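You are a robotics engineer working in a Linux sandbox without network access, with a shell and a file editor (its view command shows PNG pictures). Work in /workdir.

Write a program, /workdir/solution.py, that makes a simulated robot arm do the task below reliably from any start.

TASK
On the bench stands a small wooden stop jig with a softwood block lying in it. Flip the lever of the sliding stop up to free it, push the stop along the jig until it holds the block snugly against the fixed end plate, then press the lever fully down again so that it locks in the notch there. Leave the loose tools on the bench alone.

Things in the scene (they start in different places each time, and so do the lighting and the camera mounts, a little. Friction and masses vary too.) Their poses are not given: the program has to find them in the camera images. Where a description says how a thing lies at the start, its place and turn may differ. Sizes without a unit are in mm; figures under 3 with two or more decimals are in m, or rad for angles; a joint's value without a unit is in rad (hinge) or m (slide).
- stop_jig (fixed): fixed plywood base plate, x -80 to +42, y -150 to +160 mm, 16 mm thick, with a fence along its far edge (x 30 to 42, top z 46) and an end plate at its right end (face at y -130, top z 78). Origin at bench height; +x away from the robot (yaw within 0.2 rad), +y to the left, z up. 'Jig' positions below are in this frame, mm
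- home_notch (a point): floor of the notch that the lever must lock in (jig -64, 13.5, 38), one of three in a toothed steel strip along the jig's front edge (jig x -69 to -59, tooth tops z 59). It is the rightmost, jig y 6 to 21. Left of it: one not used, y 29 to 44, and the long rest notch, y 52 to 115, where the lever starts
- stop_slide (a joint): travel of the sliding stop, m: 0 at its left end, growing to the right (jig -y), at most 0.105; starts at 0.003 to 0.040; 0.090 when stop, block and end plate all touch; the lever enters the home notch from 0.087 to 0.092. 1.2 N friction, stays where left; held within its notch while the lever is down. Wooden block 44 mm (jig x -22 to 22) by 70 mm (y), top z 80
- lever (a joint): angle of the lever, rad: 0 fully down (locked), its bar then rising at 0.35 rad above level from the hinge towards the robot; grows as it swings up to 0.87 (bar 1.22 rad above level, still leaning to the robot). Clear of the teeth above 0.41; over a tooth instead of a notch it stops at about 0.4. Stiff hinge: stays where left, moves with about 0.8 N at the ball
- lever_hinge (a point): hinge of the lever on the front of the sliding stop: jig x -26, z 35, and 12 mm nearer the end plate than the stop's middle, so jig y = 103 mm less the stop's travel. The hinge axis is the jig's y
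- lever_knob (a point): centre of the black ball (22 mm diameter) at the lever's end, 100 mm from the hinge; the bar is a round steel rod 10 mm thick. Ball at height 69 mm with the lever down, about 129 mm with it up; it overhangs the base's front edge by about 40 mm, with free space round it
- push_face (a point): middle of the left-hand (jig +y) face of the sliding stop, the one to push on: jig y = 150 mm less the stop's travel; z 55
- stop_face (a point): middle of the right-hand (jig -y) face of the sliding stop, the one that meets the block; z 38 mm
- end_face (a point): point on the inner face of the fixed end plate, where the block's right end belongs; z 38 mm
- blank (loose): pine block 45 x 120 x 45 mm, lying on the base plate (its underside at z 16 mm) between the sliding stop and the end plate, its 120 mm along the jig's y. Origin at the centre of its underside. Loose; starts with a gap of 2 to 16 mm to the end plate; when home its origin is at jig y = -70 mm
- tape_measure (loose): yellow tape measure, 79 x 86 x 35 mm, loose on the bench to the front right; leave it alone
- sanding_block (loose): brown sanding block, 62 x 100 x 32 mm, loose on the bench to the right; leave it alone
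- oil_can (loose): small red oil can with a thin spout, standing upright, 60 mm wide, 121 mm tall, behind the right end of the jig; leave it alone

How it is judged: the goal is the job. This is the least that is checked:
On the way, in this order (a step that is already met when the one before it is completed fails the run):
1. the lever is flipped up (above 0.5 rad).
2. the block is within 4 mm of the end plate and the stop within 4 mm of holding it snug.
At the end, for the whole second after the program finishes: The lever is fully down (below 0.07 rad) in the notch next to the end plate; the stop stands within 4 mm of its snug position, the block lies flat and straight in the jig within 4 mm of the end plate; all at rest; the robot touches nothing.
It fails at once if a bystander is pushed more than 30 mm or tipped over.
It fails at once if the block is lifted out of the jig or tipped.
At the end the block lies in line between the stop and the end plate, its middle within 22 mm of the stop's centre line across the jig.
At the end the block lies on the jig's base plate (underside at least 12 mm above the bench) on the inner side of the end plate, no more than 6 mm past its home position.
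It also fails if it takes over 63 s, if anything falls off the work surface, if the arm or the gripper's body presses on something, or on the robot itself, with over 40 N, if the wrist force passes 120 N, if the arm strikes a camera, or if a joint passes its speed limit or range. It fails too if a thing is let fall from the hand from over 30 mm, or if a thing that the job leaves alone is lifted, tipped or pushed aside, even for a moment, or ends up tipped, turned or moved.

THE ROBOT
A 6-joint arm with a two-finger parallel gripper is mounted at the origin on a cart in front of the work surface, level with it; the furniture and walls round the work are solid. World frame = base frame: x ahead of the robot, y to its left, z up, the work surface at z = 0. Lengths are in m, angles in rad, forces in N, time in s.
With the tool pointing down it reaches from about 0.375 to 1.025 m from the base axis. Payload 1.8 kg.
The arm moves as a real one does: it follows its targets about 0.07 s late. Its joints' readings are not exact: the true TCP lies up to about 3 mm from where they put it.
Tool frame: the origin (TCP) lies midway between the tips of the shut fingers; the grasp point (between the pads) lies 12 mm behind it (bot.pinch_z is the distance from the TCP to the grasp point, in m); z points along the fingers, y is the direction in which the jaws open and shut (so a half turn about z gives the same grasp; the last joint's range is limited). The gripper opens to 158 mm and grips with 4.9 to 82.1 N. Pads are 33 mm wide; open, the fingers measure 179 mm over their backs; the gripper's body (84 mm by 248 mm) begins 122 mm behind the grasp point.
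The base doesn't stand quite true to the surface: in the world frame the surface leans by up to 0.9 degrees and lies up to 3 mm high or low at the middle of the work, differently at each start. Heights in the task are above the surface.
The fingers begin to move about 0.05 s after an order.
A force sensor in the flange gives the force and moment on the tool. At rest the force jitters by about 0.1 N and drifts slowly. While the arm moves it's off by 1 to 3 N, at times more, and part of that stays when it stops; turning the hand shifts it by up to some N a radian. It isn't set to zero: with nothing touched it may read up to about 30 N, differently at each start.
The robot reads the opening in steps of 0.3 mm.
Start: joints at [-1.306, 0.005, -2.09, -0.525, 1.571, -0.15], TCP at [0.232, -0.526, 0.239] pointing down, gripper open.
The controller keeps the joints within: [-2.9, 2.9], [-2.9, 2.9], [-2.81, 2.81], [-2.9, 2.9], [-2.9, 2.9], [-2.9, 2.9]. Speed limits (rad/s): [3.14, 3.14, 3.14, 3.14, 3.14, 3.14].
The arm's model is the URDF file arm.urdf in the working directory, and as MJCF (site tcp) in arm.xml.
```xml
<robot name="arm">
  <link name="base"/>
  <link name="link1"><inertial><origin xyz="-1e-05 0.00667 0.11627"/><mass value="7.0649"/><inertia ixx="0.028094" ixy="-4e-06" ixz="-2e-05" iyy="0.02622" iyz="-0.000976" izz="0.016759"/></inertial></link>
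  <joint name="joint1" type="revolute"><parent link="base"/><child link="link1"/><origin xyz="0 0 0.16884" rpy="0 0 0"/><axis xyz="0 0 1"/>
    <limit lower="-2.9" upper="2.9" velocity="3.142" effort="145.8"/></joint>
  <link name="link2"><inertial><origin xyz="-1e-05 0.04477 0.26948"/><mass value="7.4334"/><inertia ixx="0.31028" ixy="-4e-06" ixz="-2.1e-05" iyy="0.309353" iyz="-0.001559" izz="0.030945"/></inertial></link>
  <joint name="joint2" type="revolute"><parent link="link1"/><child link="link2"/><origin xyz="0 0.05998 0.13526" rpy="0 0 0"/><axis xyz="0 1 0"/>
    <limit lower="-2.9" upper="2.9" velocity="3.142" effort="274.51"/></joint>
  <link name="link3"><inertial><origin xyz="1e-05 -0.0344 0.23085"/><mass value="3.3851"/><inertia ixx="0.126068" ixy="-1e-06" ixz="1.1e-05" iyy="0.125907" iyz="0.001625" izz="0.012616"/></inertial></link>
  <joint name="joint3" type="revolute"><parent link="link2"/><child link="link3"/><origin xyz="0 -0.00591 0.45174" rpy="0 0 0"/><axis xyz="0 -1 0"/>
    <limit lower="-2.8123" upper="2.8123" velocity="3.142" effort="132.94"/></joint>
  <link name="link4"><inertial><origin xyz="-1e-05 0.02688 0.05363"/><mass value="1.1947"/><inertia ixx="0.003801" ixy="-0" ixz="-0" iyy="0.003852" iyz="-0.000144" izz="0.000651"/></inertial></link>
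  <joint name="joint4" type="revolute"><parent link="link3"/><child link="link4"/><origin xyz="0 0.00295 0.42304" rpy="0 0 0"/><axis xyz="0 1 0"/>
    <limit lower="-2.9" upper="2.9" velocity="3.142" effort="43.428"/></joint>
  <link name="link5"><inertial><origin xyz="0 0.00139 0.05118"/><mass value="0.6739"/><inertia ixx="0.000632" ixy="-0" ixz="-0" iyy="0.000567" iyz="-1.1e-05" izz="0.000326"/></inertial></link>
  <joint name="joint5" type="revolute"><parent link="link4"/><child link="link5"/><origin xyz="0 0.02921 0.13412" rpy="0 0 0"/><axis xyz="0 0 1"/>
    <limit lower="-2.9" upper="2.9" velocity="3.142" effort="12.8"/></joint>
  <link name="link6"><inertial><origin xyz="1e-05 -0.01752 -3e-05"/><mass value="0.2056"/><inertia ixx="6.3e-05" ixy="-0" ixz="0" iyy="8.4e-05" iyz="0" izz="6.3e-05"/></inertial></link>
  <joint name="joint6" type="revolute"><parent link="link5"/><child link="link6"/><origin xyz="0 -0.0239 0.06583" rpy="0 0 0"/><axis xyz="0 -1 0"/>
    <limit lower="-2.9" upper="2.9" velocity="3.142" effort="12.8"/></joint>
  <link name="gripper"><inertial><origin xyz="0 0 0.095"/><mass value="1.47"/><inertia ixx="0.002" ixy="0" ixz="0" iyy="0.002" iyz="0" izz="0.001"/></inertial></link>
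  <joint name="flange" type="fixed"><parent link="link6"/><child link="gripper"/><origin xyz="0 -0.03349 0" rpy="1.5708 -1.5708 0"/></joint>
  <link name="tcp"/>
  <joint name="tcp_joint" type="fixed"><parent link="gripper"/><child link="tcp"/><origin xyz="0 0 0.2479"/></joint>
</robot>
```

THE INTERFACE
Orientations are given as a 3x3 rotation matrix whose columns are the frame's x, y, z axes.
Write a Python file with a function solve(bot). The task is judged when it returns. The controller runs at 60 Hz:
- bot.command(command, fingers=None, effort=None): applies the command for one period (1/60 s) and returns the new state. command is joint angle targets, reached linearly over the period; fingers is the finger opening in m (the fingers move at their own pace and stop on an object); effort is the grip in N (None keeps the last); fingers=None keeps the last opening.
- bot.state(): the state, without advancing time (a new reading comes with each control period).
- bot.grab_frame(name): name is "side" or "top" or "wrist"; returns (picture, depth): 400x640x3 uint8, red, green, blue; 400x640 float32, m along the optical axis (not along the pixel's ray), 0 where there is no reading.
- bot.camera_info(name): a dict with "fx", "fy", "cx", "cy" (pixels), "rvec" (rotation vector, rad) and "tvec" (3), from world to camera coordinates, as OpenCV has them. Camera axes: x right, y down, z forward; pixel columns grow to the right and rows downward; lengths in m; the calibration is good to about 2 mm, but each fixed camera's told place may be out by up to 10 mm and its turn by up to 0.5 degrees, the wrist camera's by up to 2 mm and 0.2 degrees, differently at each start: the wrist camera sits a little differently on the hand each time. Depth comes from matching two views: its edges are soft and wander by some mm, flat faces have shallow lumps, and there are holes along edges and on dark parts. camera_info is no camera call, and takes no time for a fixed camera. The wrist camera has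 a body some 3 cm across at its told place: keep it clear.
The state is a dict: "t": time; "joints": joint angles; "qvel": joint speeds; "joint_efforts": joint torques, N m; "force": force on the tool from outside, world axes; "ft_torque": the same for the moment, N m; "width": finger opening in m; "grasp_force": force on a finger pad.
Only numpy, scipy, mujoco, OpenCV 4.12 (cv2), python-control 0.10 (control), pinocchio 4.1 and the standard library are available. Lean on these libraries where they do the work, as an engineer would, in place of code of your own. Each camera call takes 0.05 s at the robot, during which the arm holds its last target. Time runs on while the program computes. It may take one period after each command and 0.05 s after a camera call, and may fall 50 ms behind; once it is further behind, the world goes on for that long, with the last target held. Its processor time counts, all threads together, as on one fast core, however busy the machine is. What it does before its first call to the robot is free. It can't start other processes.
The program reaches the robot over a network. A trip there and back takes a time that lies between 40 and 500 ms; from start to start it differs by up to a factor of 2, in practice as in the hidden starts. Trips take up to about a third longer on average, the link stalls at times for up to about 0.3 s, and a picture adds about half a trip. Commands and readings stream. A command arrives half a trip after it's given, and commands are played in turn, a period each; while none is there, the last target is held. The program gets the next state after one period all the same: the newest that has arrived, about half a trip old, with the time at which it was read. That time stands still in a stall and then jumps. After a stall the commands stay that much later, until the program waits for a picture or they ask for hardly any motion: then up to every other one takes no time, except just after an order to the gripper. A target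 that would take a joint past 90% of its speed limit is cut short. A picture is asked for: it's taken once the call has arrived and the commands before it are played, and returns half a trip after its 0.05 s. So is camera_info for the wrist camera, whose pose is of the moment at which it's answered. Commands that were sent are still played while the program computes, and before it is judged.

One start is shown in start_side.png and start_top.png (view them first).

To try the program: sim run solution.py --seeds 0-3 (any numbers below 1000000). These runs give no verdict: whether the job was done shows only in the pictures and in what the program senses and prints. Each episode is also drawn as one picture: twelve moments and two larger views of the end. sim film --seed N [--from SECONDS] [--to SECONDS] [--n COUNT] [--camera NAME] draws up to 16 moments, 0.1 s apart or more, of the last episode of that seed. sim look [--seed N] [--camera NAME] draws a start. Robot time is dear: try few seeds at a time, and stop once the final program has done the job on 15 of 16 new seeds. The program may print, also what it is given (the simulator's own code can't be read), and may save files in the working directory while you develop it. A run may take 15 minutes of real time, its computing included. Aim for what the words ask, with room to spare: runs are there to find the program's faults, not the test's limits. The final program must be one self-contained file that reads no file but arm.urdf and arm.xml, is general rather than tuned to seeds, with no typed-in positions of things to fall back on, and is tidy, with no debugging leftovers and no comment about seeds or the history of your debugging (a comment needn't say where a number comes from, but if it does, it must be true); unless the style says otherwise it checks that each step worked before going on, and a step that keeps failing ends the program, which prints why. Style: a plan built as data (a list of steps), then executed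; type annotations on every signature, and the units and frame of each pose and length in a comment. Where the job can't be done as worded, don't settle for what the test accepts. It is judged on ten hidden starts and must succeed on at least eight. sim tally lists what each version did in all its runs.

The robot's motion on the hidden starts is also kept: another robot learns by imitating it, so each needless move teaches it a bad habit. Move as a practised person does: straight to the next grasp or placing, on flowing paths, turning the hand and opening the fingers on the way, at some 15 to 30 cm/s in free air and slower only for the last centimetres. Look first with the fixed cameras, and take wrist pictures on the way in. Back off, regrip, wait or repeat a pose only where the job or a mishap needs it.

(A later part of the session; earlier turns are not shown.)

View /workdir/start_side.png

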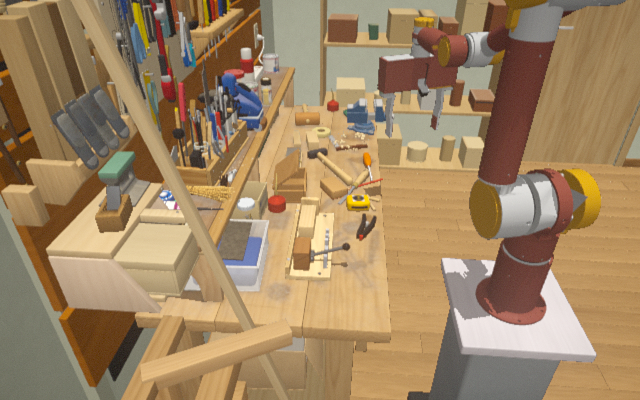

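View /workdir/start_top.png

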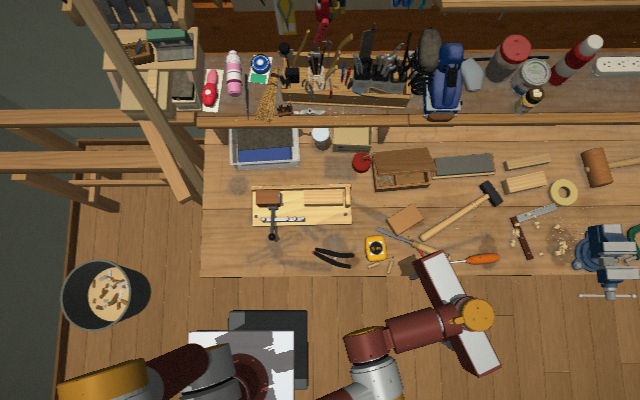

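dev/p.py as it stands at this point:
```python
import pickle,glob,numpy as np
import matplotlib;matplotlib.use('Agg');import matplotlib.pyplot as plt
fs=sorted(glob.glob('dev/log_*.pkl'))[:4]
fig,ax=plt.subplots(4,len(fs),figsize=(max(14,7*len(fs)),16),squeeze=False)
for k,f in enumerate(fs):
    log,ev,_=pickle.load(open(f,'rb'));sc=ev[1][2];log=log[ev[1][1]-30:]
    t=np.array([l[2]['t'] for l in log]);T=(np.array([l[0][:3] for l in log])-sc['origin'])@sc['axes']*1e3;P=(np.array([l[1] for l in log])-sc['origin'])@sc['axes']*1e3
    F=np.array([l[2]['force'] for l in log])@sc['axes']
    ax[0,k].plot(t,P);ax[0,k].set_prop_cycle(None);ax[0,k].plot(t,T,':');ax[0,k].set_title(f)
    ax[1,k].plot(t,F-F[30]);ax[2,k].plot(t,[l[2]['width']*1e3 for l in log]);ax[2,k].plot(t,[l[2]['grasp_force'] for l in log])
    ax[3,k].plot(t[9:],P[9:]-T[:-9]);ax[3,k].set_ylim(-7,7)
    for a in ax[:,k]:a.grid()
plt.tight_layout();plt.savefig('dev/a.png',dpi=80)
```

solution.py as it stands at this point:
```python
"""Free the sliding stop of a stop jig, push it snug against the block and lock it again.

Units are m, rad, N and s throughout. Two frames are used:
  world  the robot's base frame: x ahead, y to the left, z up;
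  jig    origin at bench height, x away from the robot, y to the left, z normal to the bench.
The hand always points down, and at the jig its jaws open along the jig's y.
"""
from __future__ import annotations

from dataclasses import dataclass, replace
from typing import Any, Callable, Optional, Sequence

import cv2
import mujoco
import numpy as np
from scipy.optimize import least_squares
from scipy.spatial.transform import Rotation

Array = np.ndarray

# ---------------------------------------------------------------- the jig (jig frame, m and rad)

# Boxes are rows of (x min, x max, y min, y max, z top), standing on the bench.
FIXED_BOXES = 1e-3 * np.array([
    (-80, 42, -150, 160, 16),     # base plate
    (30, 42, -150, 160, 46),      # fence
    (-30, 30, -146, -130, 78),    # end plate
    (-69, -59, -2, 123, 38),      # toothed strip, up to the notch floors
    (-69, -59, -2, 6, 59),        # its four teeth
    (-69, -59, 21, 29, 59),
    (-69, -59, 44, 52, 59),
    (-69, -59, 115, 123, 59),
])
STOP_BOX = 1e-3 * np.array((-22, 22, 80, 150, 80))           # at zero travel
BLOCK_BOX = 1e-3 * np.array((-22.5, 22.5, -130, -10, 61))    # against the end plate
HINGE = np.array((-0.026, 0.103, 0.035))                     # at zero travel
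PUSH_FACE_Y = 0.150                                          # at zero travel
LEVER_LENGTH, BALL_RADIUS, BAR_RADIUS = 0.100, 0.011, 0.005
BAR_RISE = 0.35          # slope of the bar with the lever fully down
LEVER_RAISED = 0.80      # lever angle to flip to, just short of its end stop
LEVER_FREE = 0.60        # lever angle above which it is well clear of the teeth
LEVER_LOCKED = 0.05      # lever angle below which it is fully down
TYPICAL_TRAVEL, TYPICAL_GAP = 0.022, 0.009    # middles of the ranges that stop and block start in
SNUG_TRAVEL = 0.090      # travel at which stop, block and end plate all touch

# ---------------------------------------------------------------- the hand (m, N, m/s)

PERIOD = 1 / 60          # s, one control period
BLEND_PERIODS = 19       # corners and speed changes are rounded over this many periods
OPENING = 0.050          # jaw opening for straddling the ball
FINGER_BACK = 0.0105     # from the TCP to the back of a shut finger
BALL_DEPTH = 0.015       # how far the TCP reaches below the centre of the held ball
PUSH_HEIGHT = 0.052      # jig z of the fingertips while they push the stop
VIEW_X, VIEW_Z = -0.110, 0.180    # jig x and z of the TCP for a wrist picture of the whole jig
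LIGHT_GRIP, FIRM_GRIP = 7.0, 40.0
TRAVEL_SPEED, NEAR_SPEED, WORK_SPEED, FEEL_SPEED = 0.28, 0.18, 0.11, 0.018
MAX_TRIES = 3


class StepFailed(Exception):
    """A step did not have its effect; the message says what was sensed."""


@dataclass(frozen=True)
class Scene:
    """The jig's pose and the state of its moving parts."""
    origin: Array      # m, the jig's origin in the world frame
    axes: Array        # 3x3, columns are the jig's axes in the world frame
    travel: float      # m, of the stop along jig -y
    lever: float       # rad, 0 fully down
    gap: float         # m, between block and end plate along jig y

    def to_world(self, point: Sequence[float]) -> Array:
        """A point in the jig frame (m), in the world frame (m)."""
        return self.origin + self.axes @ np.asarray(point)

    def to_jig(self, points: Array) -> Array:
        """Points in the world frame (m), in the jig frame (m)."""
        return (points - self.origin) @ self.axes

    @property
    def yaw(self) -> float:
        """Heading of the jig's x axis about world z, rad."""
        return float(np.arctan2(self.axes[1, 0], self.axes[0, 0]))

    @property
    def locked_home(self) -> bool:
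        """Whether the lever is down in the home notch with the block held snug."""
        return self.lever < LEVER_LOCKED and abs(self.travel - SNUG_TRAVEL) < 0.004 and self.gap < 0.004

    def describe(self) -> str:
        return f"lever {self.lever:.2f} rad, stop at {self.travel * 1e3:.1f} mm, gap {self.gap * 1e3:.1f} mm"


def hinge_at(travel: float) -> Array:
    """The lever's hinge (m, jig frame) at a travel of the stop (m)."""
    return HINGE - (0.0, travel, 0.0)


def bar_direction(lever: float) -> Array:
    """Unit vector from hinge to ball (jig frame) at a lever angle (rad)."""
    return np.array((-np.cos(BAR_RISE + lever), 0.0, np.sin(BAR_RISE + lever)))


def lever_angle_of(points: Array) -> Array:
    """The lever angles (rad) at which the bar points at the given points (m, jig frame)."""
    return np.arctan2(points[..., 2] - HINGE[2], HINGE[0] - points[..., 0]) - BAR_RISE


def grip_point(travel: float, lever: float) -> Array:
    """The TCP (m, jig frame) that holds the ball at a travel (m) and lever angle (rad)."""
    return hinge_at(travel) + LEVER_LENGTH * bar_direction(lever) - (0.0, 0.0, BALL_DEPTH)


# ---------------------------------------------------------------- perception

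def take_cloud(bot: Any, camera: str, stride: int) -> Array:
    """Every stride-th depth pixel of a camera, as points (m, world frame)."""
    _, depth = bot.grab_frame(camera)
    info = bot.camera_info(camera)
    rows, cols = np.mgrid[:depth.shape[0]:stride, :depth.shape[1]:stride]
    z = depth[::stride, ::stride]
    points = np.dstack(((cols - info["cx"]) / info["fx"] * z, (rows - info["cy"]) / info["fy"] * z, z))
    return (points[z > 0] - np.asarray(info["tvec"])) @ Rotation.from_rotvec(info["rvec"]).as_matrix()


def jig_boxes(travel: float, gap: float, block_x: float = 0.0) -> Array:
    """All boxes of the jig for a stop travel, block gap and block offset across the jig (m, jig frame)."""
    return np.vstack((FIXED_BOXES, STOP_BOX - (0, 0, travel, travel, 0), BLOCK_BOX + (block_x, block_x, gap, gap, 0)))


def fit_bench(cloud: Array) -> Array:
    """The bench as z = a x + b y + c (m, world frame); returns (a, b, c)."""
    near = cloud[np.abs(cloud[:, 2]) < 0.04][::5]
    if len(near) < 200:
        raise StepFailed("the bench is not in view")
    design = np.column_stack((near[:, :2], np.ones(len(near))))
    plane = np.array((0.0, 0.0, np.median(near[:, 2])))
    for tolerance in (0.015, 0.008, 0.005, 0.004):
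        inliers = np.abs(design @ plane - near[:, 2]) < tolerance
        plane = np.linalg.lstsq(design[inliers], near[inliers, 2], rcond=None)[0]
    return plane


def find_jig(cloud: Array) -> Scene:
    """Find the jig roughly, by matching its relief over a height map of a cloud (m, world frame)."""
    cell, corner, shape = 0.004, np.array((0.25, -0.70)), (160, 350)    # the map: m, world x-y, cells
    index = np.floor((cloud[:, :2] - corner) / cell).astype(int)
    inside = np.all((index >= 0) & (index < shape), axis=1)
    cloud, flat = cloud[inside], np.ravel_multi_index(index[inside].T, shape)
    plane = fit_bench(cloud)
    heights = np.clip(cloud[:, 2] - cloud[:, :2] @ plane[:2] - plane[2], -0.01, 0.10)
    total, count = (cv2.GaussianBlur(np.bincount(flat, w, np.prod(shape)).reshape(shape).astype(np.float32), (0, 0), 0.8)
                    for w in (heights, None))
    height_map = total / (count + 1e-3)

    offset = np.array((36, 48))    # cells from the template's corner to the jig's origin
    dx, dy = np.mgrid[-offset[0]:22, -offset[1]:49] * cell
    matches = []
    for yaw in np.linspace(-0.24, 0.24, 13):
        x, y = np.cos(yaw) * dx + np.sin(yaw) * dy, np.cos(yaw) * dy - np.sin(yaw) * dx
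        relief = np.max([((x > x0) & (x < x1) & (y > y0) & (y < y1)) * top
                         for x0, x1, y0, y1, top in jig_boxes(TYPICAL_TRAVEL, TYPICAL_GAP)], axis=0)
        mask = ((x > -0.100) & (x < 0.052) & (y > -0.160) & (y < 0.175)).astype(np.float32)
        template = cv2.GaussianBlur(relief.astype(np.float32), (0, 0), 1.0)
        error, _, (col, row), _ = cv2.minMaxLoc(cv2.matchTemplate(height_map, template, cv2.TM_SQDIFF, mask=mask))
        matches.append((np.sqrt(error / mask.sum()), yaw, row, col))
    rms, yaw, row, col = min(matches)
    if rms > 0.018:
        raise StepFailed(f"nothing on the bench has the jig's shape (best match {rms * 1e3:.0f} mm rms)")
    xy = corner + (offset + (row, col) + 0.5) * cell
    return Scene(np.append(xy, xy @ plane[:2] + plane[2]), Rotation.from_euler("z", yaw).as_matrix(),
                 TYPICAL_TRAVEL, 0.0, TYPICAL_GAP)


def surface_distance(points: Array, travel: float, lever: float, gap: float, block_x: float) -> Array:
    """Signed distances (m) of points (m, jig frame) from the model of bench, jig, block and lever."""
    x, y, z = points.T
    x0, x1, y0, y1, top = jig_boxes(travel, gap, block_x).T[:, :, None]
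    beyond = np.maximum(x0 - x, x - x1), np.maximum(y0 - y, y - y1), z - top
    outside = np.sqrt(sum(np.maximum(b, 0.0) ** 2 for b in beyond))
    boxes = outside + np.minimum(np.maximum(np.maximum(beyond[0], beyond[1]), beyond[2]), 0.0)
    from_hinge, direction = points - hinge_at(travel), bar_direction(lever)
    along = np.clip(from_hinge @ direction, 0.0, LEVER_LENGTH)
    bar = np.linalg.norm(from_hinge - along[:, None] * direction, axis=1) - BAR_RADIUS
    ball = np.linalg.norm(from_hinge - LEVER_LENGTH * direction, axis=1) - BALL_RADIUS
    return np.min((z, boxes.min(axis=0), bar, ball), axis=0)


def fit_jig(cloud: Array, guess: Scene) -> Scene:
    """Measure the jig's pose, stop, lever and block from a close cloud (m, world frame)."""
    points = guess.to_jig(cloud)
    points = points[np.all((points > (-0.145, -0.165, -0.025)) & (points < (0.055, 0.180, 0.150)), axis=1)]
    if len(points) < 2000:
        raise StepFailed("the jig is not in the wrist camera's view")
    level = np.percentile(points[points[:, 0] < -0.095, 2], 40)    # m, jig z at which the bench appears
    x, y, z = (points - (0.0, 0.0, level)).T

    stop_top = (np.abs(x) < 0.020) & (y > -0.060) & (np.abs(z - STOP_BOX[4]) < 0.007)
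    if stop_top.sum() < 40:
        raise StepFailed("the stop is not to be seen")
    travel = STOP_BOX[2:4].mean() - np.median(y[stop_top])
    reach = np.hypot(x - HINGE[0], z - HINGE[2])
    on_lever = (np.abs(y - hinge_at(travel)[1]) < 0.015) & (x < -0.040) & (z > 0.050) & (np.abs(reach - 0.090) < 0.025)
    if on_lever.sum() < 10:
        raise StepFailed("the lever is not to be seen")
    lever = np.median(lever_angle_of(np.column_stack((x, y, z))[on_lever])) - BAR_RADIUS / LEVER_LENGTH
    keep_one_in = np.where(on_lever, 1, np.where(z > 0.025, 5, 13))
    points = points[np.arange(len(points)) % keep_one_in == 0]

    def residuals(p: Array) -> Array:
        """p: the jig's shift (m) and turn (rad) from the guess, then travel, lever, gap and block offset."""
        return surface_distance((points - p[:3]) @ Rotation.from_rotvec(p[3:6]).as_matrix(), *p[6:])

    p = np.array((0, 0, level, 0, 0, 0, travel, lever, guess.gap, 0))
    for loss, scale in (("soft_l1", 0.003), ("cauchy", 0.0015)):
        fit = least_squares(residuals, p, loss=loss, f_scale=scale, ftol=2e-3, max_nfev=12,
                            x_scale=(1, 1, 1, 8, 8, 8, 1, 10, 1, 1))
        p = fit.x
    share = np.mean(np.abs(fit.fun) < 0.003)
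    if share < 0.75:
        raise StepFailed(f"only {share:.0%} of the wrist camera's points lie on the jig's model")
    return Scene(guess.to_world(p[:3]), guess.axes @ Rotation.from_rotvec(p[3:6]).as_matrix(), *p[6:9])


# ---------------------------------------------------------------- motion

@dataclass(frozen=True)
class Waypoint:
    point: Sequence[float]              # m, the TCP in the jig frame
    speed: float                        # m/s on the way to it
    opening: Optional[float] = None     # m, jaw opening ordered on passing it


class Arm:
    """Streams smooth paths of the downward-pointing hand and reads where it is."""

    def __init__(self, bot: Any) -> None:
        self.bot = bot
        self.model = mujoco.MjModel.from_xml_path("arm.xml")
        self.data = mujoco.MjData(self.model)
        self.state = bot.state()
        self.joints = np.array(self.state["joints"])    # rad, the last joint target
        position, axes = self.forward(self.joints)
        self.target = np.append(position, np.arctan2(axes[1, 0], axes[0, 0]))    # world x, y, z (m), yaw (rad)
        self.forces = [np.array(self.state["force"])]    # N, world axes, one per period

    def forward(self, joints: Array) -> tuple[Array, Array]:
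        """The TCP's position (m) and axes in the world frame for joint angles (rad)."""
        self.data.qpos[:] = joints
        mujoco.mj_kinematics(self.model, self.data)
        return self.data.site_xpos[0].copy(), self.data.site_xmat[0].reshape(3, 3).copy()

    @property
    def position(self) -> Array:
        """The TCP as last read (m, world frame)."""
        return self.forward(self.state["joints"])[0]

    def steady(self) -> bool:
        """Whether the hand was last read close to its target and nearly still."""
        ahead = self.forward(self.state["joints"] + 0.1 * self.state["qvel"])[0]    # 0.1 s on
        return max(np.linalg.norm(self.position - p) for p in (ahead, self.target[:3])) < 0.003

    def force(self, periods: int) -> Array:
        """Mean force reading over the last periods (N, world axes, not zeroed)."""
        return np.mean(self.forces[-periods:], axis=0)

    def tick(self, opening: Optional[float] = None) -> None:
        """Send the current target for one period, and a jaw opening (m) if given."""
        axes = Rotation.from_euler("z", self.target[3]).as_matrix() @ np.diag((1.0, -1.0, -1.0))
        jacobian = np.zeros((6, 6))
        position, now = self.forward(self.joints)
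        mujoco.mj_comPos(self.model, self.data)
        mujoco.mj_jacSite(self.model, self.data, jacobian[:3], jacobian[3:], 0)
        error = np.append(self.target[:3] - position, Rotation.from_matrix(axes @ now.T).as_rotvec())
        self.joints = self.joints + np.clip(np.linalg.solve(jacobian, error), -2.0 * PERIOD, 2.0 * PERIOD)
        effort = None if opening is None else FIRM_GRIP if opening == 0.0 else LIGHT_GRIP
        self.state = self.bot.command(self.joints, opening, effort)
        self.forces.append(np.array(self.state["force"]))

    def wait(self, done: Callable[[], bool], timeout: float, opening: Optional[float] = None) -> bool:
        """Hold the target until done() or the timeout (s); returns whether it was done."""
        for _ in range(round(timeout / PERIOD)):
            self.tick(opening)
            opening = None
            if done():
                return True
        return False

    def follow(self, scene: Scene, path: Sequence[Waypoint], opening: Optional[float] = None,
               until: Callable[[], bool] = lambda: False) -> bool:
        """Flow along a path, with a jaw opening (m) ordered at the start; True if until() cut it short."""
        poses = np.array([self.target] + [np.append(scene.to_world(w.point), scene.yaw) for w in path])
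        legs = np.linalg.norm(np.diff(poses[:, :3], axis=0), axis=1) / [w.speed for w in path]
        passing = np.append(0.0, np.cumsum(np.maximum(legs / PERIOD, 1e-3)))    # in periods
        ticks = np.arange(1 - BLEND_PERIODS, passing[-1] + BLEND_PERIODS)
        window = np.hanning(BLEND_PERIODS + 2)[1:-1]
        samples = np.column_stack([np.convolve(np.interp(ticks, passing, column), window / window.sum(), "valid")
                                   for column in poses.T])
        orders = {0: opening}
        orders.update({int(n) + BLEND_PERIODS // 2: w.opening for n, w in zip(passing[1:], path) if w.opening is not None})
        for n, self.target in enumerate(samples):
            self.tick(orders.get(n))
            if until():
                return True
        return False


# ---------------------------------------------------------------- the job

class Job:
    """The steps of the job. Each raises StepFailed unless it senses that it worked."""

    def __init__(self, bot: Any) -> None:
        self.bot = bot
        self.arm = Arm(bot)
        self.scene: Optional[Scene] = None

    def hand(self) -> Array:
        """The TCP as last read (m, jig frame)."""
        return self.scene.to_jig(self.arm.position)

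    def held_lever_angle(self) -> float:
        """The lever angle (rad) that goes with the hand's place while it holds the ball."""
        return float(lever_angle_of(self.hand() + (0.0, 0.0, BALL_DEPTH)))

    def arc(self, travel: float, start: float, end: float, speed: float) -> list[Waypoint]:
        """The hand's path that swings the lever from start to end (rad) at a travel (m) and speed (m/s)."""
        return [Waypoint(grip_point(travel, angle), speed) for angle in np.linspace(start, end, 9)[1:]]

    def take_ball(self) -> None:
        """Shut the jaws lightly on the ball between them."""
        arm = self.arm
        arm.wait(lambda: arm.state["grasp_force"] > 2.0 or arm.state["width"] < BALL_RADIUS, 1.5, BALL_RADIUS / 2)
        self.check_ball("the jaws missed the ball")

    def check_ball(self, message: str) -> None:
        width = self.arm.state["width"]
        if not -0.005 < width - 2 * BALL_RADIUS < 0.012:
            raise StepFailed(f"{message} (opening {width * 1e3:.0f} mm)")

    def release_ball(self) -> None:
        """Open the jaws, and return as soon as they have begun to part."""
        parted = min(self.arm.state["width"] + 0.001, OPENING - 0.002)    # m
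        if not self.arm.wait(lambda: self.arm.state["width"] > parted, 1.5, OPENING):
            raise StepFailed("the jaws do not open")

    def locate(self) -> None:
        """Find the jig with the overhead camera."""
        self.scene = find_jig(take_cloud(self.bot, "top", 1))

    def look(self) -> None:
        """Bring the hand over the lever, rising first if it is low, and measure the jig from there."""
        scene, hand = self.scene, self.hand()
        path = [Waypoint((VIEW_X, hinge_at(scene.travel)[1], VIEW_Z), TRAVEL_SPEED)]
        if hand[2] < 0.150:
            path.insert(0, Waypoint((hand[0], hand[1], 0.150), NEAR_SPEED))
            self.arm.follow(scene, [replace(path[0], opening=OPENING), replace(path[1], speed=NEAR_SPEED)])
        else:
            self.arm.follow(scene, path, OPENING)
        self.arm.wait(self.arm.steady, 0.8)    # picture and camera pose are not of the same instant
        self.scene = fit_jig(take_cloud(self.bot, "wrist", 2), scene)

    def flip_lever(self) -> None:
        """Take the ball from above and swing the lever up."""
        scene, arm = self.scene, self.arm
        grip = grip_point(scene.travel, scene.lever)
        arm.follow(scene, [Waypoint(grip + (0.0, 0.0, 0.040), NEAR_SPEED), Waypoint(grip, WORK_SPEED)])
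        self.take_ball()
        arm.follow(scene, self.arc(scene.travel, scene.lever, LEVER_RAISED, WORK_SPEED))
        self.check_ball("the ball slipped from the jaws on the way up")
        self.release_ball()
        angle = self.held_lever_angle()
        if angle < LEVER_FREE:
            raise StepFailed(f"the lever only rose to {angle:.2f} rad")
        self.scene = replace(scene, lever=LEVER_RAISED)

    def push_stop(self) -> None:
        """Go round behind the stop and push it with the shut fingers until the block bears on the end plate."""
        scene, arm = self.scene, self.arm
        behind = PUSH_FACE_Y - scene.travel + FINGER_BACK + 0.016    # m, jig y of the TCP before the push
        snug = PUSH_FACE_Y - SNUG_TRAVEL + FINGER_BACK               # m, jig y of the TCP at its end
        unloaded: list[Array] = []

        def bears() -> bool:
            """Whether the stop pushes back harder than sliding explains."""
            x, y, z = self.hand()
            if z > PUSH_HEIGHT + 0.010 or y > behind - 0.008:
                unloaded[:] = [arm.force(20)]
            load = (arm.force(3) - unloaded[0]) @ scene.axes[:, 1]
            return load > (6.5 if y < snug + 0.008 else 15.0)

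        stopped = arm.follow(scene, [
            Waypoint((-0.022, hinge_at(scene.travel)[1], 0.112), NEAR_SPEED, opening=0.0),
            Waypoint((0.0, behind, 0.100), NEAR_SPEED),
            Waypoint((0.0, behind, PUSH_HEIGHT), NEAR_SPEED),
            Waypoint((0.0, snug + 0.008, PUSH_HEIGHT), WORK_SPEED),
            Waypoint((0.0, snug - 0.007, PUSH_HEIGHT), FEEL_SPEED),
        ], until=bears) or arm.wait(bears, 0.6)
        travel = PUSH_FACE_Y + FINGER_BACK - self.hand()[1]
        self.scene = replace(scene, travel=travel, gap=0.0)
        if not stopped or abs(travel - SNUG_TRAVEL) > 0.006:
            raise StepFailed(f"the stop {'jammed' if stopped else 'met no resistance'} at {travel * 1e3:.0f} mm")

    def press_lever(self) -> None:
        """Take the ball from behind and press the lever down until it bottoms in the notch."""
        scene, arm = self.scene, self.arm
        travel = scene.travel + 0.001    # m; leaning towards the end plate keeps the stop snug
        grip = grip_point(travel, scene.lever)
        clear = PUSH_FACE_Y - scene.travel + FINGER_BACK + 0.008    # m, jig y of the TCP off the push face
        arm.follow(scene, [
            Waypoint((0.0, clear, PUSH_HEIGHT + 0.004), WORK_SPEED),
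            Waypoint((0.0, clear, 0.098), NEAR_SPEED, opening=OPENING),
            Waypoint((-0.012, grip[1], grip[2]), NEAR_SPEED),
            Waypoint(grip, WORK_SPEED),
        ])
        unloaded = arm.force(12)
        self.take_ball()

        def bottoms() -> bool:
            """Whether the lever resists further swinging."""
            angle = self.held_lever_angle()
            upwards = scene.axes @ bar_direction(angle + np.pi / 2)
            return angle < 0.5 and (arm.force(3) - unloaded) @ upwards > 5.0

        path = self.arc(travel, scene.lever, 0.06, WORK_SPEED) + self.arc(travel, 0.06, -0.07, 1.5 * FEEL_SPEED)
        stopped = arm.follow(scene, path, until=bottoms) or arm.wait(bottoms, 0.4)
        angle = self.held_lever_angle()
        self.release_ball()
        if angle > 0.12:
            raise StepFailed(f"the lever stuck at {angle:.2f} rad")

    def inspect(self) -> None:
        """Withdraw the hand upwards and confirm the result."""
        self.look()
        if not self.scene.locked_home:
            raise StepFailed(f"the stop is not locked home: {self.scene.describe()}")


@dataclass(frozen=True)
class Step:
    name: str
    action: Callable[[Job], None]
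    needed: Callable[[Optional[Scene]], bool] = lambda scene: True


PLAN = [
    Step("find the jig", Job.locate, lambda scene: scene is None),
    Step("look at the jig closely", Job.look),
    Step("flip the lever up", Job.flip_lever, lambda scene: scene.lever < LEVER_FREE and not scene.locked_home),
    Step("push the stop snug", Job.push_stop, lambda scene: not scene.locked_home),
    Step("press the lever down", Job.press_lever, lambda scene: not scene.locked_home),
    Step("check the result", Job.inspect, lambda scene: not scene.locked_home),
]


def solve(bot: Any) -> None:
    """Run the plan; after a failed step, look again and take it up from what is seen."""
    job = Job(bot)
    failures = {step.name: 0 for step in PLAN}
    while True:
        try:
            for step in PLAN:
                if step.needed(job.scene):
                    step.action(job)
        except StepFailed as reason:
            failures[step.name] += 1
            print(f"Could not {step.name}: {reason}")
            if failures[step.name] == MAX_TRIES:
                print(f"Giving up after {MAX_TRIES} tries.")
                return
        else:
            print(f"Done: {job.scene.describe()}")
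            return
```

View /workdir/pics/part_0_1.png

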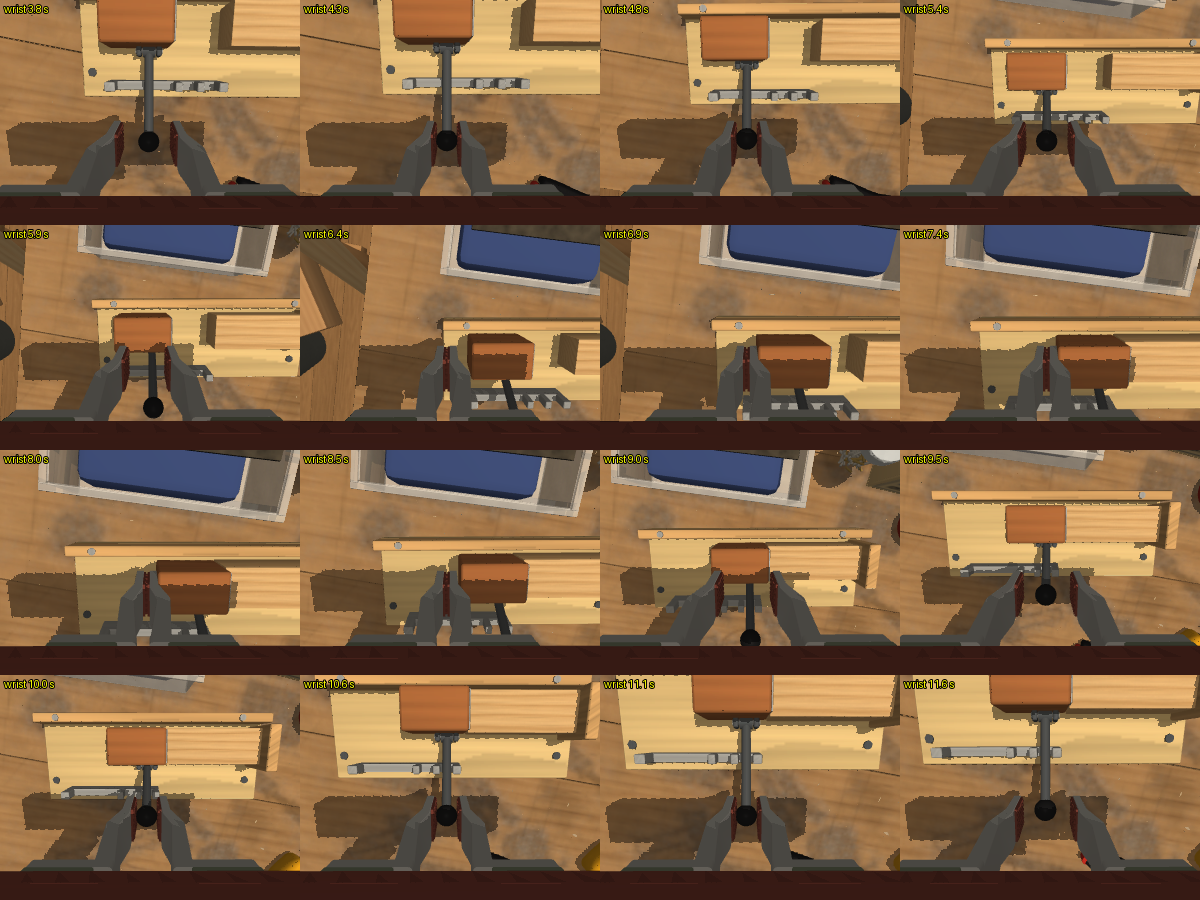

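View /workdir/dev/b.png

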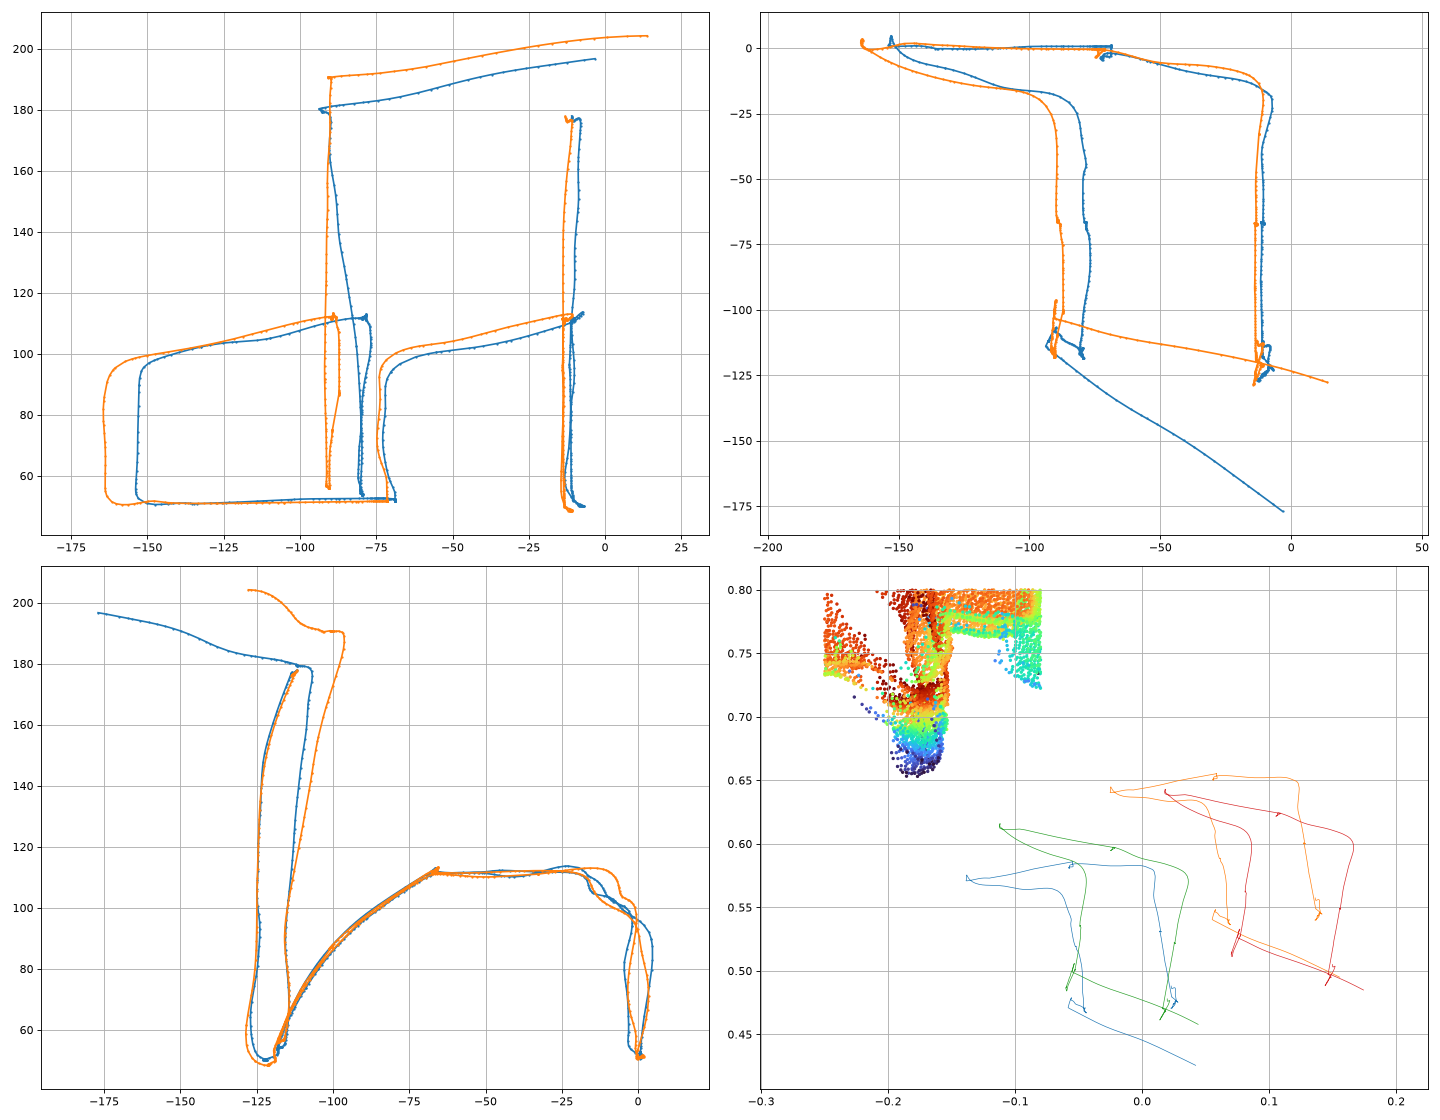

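```bash
cd /workdir; python - <<'E'
s=open('solution.py').read()
def r(a,b):
    global s
    assert s.count(a)==1,a
    s=s.replace(a,b)
head=s[:s.index('# ---------------------------------------------------------------- motion')]
s=head
r('''SNUG_TRAVEL = 0.090 ''','''SNUG_TRAVEL = 0.090 ''')
r('''LEVER_LOCKED = 0.05 ''','''LEVER_IN_NOTCH = 0.30    # lever angle below which it must be between two teeth
LEVER_LOCKED = 0.05 ''')
r(s[s.index('# ---------------------------------------------------------------- the hand'):s.index('class StepFailed')],
'''# ---------------------------------------------------------------- the hand

PERIOD = 1 / 60          # s, one control period
BLEND_PERIODS = 19       # corners and speed changes are rounded over this many periods
MAX_JOINT_SPEED = 2.0    # rad/s
FINGER_BACK = 0.0105     # m, from the TCP to the back of a shut finger
BALL_DEPTH = 0.015       # m, how far the TCP reaches below the centre of the held ball
PUSH_X, PUSH_Z = -0.007, 0.052    # m, jig x and z of the TCP while it pushes the stop
VIEW_X, VIEW_Z = -0.110, 0.180    # m, jig x and z of the TCP for a wrist picture of the whole jig
CLEAR_Z = 0.150          # m, jig z above which the fingertips clear everything on the jig
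TRAVEL_SPEED, NEAR_SPEED, WORK_SPEED, FEEL_SPEED = 0.28, 0.19, 0.11, 0.022    # m/s
MAX_TRIES = 3


@dataclass(frozen=True)
class Jaws:
    """An order to the gripper."""
    opening: float     # m
    effort: float      # N


OPEN = Jaws(0.050, 7.0)     # straddles the ball
PINCH = Jaws(0.005, 7.0)    # so light that the ball slips before the lever is strained
SHUT = Jaws(0.0, 40.0)      # the fingers as one pusher


''')
r(s[s.index('    @property\n    def locked_home'):s.index('    def describe')],
'''    @property
    def in_home_notch(self) -> bool:
        """Whether the stop is snug with its lever at least part of the way into the home notch."""
        return self.lever < LEVER_IN_NOTCH and abs(self.travel - SNUG_TRAVEL) < 0.004

    @property
    def locked_home(self) -> bool:
        """Whether the lever is fully down in the home notch."""
        return self.in_home_notch and self.lever < LEVER_LOCKED

''')
r('''stop at {self.travel * 1e3:.1f} mm, gap {self.gap * 1e3:.1f} mm"''','''stop at {self.travel * 1e3:.1f} mm (snug at {SNUG_TRAVEL * 1e3:.0f})"''')
r('''    gap: float         # m, between block and end plate along jig y
''','')
r('''    return Scene(np.append(xy, xy @ plane[:2] + plane[2]), Rotation.from_euler("z", yaw).as_matrix(),
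                 TYPICAL_TRAVEL, 0.0, TYPICAL_GAP)''','''    origin = np.append(xy, xy @ plane[:2] + plane[2])
    return Scene(origin, Rotation.from_euler("z", yaw).as_matrix(), TYPICAL_TRAVEL, 0.0)''')
r(s[s.index('    def residuals'):],'''    def in_fitted_frame(p: Array) -> Array:
        """The points (m) in the jig frame that is shifted by p[:3] (m) and turned by p[3:6] (rad) from the guess."""
        return (points - p[:3]) @ Rotation.from_rotvec(p[3:6]).as_matrix()

    def residuals(p: Array) -> Array:
        """Distances (m) from the model, for that frame and p[6:] = travel, lever, gap and block offset."""
        return surface_distance(in_fitted_frame(p), *p[6:])

    p = np.array((0, 0, level, 0, 0, 0, travel, lever, np.clip(SNUG_TRAVEL - travel, 0.0, TYPICAL_GAP), 0))
    for loss, scale in (("soft_l1", 0.003), ("cauchy", 0.0015)):
        fit = least_squares(residuals, p, loss=loss, f_scale=scale, ftol=2e-3, max_nfev=15,
                            x_scale=(1, 1, 1, 8, 8, 8, 1, 10, 1, 1))
        p = fit.x
    share = np.mean(np.abs(fit.fun) < 0.003)
    if share < 0.75:
        raise StepFailed(f"only {share:.0%} of the wrist camera's points lie on the jig's model")
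    x, y, z = in_fitted_frame(p).T
    block_top = z[(np.abs(x) < 0.012) & (y > -0.105) & (y < -0.025)]    # m, jig z where the block should be
    if len(block_top) < 20 or np.mean(np.abs(block_top - BLOCK_BOX[4]) < 0.004) < 0.8:
        raise StepFailed("the block does not lie flat in line with the stop")
    return Scene(guess.to_world(p[:3]), guess.axes @ Rotation.from_rotvec(p[3:6]).as_matrix(), p[6], p[7])


''')
s+='''# ---------------------------------------------------------------- motion

@dataclass(frozen=True)
class Waypoint:
    point: Sequence[float]         # m, the TCP in the jig frame
    speed: float                   # m/s on the way to it
    jaws: Optional[Jaws] = None    # ordered on passing it


class Arm:
    """Streams smooth paths of the downward-pointing hand and reads where it is."""

    def __init__(self, bot: Any) -> None:
        self.model = mujoco.MjModel.from_xml_path("arm.xml")
        self.data = mujoco.MjData(self.model)
        self.bot = bot
        self.state = bot.state()
        self.joints = np.array(self.state["joints"])    # rad, the last joint target
        position, axes = self.forward(self.joints)
        self.target = np.append(position, np.arctan2(axes[1, 0], axes[0, 0]))    # world x, y, z (m), yaw (rad)
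        self.forces = [np.array(self.state["force"])]    # N, world axes, one per period

    def forward(self, joints: Array) -> tuple[Array, Array]:
        """The TCP's position (m) and axes in the world frame for joint angles (rad)."""
        self.data.qpos[:] = joints
        mujoco.mj_kinematics(self.model, self.data)
        return self.data.site_xpos[0].copy(), self.data.site_xmat[0].reshape(3, 3).copy()

    @property
    def position(self) -> Array:
        """The TCP as last read (m, world frame)."""
        return self.forward(self.state["joints"])[0]

    def steady(self) -> bool:
        """Whether the hand was last read close to its target and nearly still."""
        ahead = self.forward(self.state["joints"] + 0.1 * self.state["qvel"])[0]    # m, world frame, 0.1 s on
        return max(np.linalg.norm(self.position - p) for p in (ahead, self.target[:3])) < 0.003

    def force(self, periods: int) -> Array:
        """Mean force reading over the last periods (N, world axes, not zeroed)."""
        return np.mean(self.forces[-periods:], axis=0)

    def tick(self, jaws: Optional[Jaws] = None) -> None:
        """Send the current target for one period, with an order to the gripper if given."""
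        axes = Rotation.from_euler("z", self.target[3]).as_matrix() @ np.diag((1.0, -1.0, -1.0))
        position, now = self.forward(self.joints)
        jacobian = np.zeros((6, 6))
        mujoco.mj_comPos(self.model, self.data)
        mujoco.mj_jacSite(self.model, self.data, jacobian[:3], jacobian[3:], 0)
        error = np.append(self.target[:3] - position, Rotation.from_matrix(axes @ now.T).as_rotvec())
        limit = MAX_JOINT_SPEED * PERIOD
        self.joints = self.joints + np.clip(np.linalg.solve(jacobian, error), -limit, limit)
        if jaws is None:
            self.state = self.bot.command(self.joints)
        else:
            self.state = self.bot.command(self.joints, jaws.opening, jaws.effort)
        self.forces.append(np.array(self.state["force"]))

    def wait(self, done: Callable[[], bool], timeout: float) -> bool:
        """Hold the target until done() or the timeout (s); returns whether it was done."""
        for _ in range(round(timeout / PERIOD)):
            if done():
                return True
            self.tick()
        return False

    def follow(self, scene: Scene, path: Sequence[Waypoint], jaws: Optional[Jaws] = None,
               until: Optional[Callable[[], bool]] = None) -> bool:
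        """Flow along a path, ordering the jaws at its start; returns True if until() cut it short."""
        # World x, y, z (m) and yaw (rad) of the start and of each waypoint.
        poses = np.array([self.target] + [np.append(scene.to_world(w.point), scene.yaw) for w in path])
        legs = np.linalg.norm(np.diff(poses[:, :3], axis=0), axis=1) / [w.speed for w in path]    # s
        passing = np.append(0.0, np.cumsum(np.maximum(legs / PERIOD, 1e-3)))    # periods
        ticks = np.arange(1 - BLEND_PERIODS, passing[-1] + BLEND_PERIODS)
        window = np.hanning(BLEND_PERIODS + 2)[1:-1]
        samples = np.column_stack([np.convolve(np.interp(ticks, passing, column), window / window.sum(), "valid")
                                   for column in poses.T])
        orders = {int(n) + BLEND_PERIODS // 2: w.jaws for n, w in zip(passing[1:], path) if w.jaws}
        orders[0] = jaws
        for n, sample in enumerate(samples):
            self.target = sample
            self.tick(orders.get(n))
            if until and until():
                return True
        return False


def lever_arc(travel: float, start: float, end: float, speed: float) -> list[Waypoint]:
    """The hand's path that swings the lever from start to end (rad) at a travel (m) and speed (m/s)."""
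    return [Waypoint(grip_point(travel, angle), speed) for angle in np.linspace(start, end, 9)[1:]]


# ---------------------------------------------------------------- the job

class Job:
    """The steps of the job. Each raises StepFailed unless it senses that it worked."""

    def __init__(self, bot: Any) -> None:
        self.bot = bot
        self.arm = Arm(bot)
        self.scene: Optional[Scene] = None

    def hand(self) -> Array:
        """The TCP as last read (m, jig frame)."""
        return self.scene.to_jig(self.arm.position)

    def held_lever_angle(self) -> float:
        """The lever angle (rad) that goes with the hand's place while it holds the ball."""
        return float(lever_angle_of(self.hand() + (0.0, 0.0, BALL_DEPTH)))

    def confirm_ball(self, complaint: str) -> None:
        """Let the pinching jaws come to rest, and fail with the complaint unless they are on the ball."""
        def closed() -> bool:
            return self.arm.state["grasp_force"] > 2.0 or self.arm.state["width"] < BALL_RADIUS

        self.arm.wait(closed, 1.5)
        width = self.arm.state["width"]    # m
        if not -0.005 < width - 2 * BALL_RADIUS < 0.012:
            self.release_ball()
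            raise StepFailed(f"{complaint} (opening {width * 1e3:.0f} mm)")

    def release_ball(self) -> None:
        """Open the jaws, and return as soon as they have begun to part."""
        enough = min(self.arm.state["width"] + 0.001, OPEN.opening - 0.002)    # m

        def parted() -> bool:
            return self.arm.state["width"] > enough

        self.arm.tick(OPEN)
        if not self.arm.wait(parted, 1.5):
            raise StepFailed("the jaws do not open")

    def go_to_view(self) -> None:
        """Bring the open hand high over the lever, straight up at first if it is low."""
        x, y, z = self.hand()
        view = (VIEW_X, hinge_at(self.scene.travel)[1], VIEW_Z)    # m, jig frame
        if z < CLEAR_Z:
            self.arm.follow(self.scene, [Waypoint((x, y, CLEAR_Z), NEAR_SPEED, OPEN), Waypoint(view, NEAR_SPEED)])
        else:
            self.arm.follow(self.scene, [Waypoint(view, TRAVEL_SPEED)], OPEN)

    def locate(self) -> None:
        """Find the jig with the overhead camera."""
        self.scene = find_jig(take_cloud(self.bot, "top", 1))

    def look(self) -> None:
        """Measure the jig with the wrist camera, from above the lever."""
        self.go_to_view()
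        self.arm.wait(self.arm.steady, 0.8)    # the picture and the camera's pose are not of the same instant
        self.scene = fit_jig(take_cloud(self.bot, "wrist", 2), self.scene)

    def flip_lever(self) -> None:
        """Pinch the ball from above and swing the lever up."""
        scene, arm = self.scene, self.arm
        grip = grip_point(scene.travel, scene.lever)    # m, jig frame
        arm.follow(scene, [Waypoint(grip + (0.0, 0.0, 0.030), NEAR_SPEED), Waypoint(grip, WORK_SPEED, PINCH)])
        self.confirm_ball("the jaws missed the ball")
        arm.follow(scene, lever_arc(scene.travel, scene.lever, LEVER_RAISED, WORK_SPEED))
        self.confirm_ball("the ball slipped from the jaws on the way up")
        self.release_ball()
        angle = self.held_lever_angle()
        if angle < LEVER_FREE:
            raise StepFailed(f"the lever only rose to {angle:.2f} rad")
        self.scene = replace(scene, lever=LEVER_RAISED)

    def push_stop(self) -> None:
        """Go round behind the stop and push it with the shut fingers until the block bears on the end plate."""
        scene, arm = self.scene, self.arm
        touch = PUSH_FACE_Y - scene.travel + FINGER_BACK    # m, jig y of the TCP as the fingers meet the stop
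        snug = PUSH_FACE_Y - SNUG_TRAVEL + FINGER_BACK      # m, jig y of the TCP at the end of the push
        unloaded = arm.force(1)

        def bears() -> bool:
            """Whether the stop pushes back harder than sliding explains."""
            nonlocal unloaded
            _, y, z = self.hand()
            if z > PUSH_Z + 0.010 or y > touch + 0.008:
                unloaded = arm.force(20)
            load = (arm.force(4) - unloaded) @ scene.axes[:, 1]    # N
            return load > (6.0 if y < snug + 0.006 else 15.0)

        stopped = arm.follow(scene, [
            Waypoint((-0.024, hinge_at(scene.travel)[1], 0.112), NEAR_SPEED, SHUT),    # past the ball
            Waypoint((PUSH_X, touch + 0.008, 0.101), NEAR_SPEED),                      # over the stop's edge
            Waypoint((PUSH_X, touch + 0.018, 0.080), NEAR_SPEED),
            Waypoint((PUSH_X, touch + 0.013, PUSH_Z), NEAR_SPEED),
            Waypoint((PUSH_X, snug + 0.007, PUSH_Z), WORK_SPEED),
            Waypoint((PUSH_X, snug - 0.008, PUSH_Z), FEEL_SPEED),
        ], until=bears) or arm.wait(bears, 1.0)
        travel = PUSH_FACE_Y + FINGER_BACK - self.hand()[1]    # m, as felt by the hand
        if not stopped or abs(travel - SNUG_TRAVEL) > 0.007:
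            raise StepFailed(f"the stop {'jammed' if stopped else 'met no resistance'} at {travel * 1e3:.0f} mm")
        self.scene = replace(scene, travel=travel)

    def press_lever(self) -> None:
        """Pinch the ball and press the lever down until it bottoms in the notch."""
        scene, arm = self.scene, self.arm
        travel = scene.travel + 0.001              # m; leaning towards the end plate keeps the stop snug
        grip = grip_point(travel, scene.lever)     # m, jig frame
        touch = PUSH_FACE_Y - scene.travel + FINGER_BACK    # m, jig y of the TCP with the fingers on the stop
        if self.hand()[2] < CLEAR_Z:               # still at the push face: over the stop, to the ball from behind
            approach = [Waypoint((PUSH_X, touch + 0.012, PUSH_Z + 0.012), WORK_SPEED),
                        Waypoint((PUSH_X, touch + 0.006, 0.098), NEAR_SPEED, OPEN),
                        Waypoint((-0.014, grip[1], grip[2]), NEAR_SPEED)]
        else:
            approach = [Waypoint(grip + (0.0, 0.0, 0.030), NEAR_SPEED)]
        arm.follow(scene, approach + [Waypoint(grip, WORK_SPEED, PINCH)])
        unloaded = arm.force(20)
        self.confirm_ball("the jaws missed the ball")

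        def bottoms() -> bool:
            """Whether the lever resists swinging further, on a tooth or on the notch's floor."""
            angle = self.held_lever_angle()
            load = (arm.force(4) - unloaded) @ scene.axes @ bar_direction(angle + np.pi / 2)    # N
            return angle < 0.5 and load > (5.0 if angle < LEVER_LOCKED else 7.5)

        path = lever_arc(travel, scene.lever, 0.05, WORK_SPEED) + lever_arc(travel, 0.05, -0.08, 1.5 * FEEL_SPEED)
        stopped = arm.follow(scene, path, until=bottoms) or arm.wait(bottoms, 0.8)
        angle = self.held_lever_angle()
        self.release_ball()
        if not stopped:
            raise StepFailed("the lever was not felt to bottom")
        if angle > 0.12:
            raise StepFailed(f"the lever stuck at {angle:.2f} rad")

    def inspect(self) -> None:
        """Withdraw the hand upwards and confirm the result."""
        self.look()
        if not self.scene.locked_home:
            raise StepFailed(f"the stop is not locked home: {self.scene.describe()}")


def jig_found(scene: Optional[Scene]) -> bool:
    return scene is not None


def lever_free_or_home(scene: Scene) -> bool:
    return scene.lever > LEVER_FREE or scene.in_home_notch


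def stop_home(scene: Scene) -> bool:
    return scene.in_home_notch


def job_done(scene: Scene) -> bool:
    return scene.locked_home


@dataclass(frozen=True)
class Step:
    name: str
    action: Callable[[Job], None]
    skip_if: Optional[Callable[[Scene], bool]] = None    # lets a second try leave out what is already done


PLAN = [
    Step("find the jig", Job.locate, jig_found),
    Step("measure the jig", Job.look),
    Step("flip the lever up", Job.flip_lever, lever_free_or_home),
    Step("push the stop snug", Job.push_stop, stop_home),
    Step("press the lever down", Job.press_lever, job_done),
    Step("confirm the result", Job.inspect, job_done),
]


def solve(bot: Any) -> None:
    """Run the plan; after a failed step, look again and take it up from what is seen."""
    job = Job(bot)
    failures = {step.name: 0 for step in PLAN}
    while max(failures.values()) < MAX_TRIES:
        for step in PLAN:
            if step.skip_if and step.skip_if(job.scene):
                continue
            try:
                step.action(job)
            except StepFailed as reason:
                print(f"Could not {step.name}: {reason}")
                failures[step.name] += 1
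                break
        else:
            print(f"Done: {job.scene.describe()}")
            return
    print(f"Giving up: that step has failed {MAX_TRIES} times.")
    if job.scene is not None:
        job.go_to_view()
'''
open('solution.py','w').write(s)
E
sed -i 's/st.needed/st.skip_if/' dev/tail.py
cat > dev/t2.py <<'E'
import sys;sys.path.insert(0,'.')
from solution import *
import pickle,glob,time
np.set_printoptions(precision=1,suppress=True,linewidth=150)
rng=np.random.default_rng(0)
for f in sorted(glob.glob('dev/log_*.pkl')):
    log,ev,pics=pickle.load(open(f,'rb'));g=find_jig(pics[0][1].astype(float))
    for k in (1,2):
        C=pics[k][1].astype(float);ref=fit_jig(C,g);E=[];t=time.time()
        for i in range(30):
            h=Scene(ref.origin+rng.uniform(-1,1,3)*(.025,.025,.018),Rotation.from_euler('z',ref.yaw+rng.uniform(-.06,.06)).as_matrix(),.02,0)
            try:s=fit_jig(C,h);E.append(np.r_[(s.origin-ref.origin)*1e3,(s.yaw-ref.yaw)*1e3,(s.travel-ref.travel)*1e3,(s.lever-ref.lever)*1e3])
            except StepFailed as e:print('  ',e,ref.to_jig(h.origin)*1e3)
        print(f,k,ref.describe(),np.abs(E).max(0),(time.time()-t)/30)
E
OMP_NUM_THREADS=1 python dev/t2.py
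```

```text
dev/log_316.pkl 1 lever -0.01 rad, stop at 23.5 mm (snug at 90) [ 2.6 14.6  0.2  7.6 14.8  6.2] 0.1634475072224935
dev/log_316.pkl 2 lever -0.01 rad, stop at 91.0 mm (snug at 90) [0.1 0.6 0.1 2.  1.  2.1] 0.1444151480992635
dev/log_75.pkl 1 lever 0.02 rad, stop at 13.6 mm (snug at 90) [ 2.5 14.5  0.2  8.  14.7  3.5] 0.16064376831054689
dev/log_75.pkl 2 lever -0.01 rad, stop at 89.5 mm (snug at 90) [0.3 0.5 0.1 2.3 0.7 3. ] 0.1646720250447591
```

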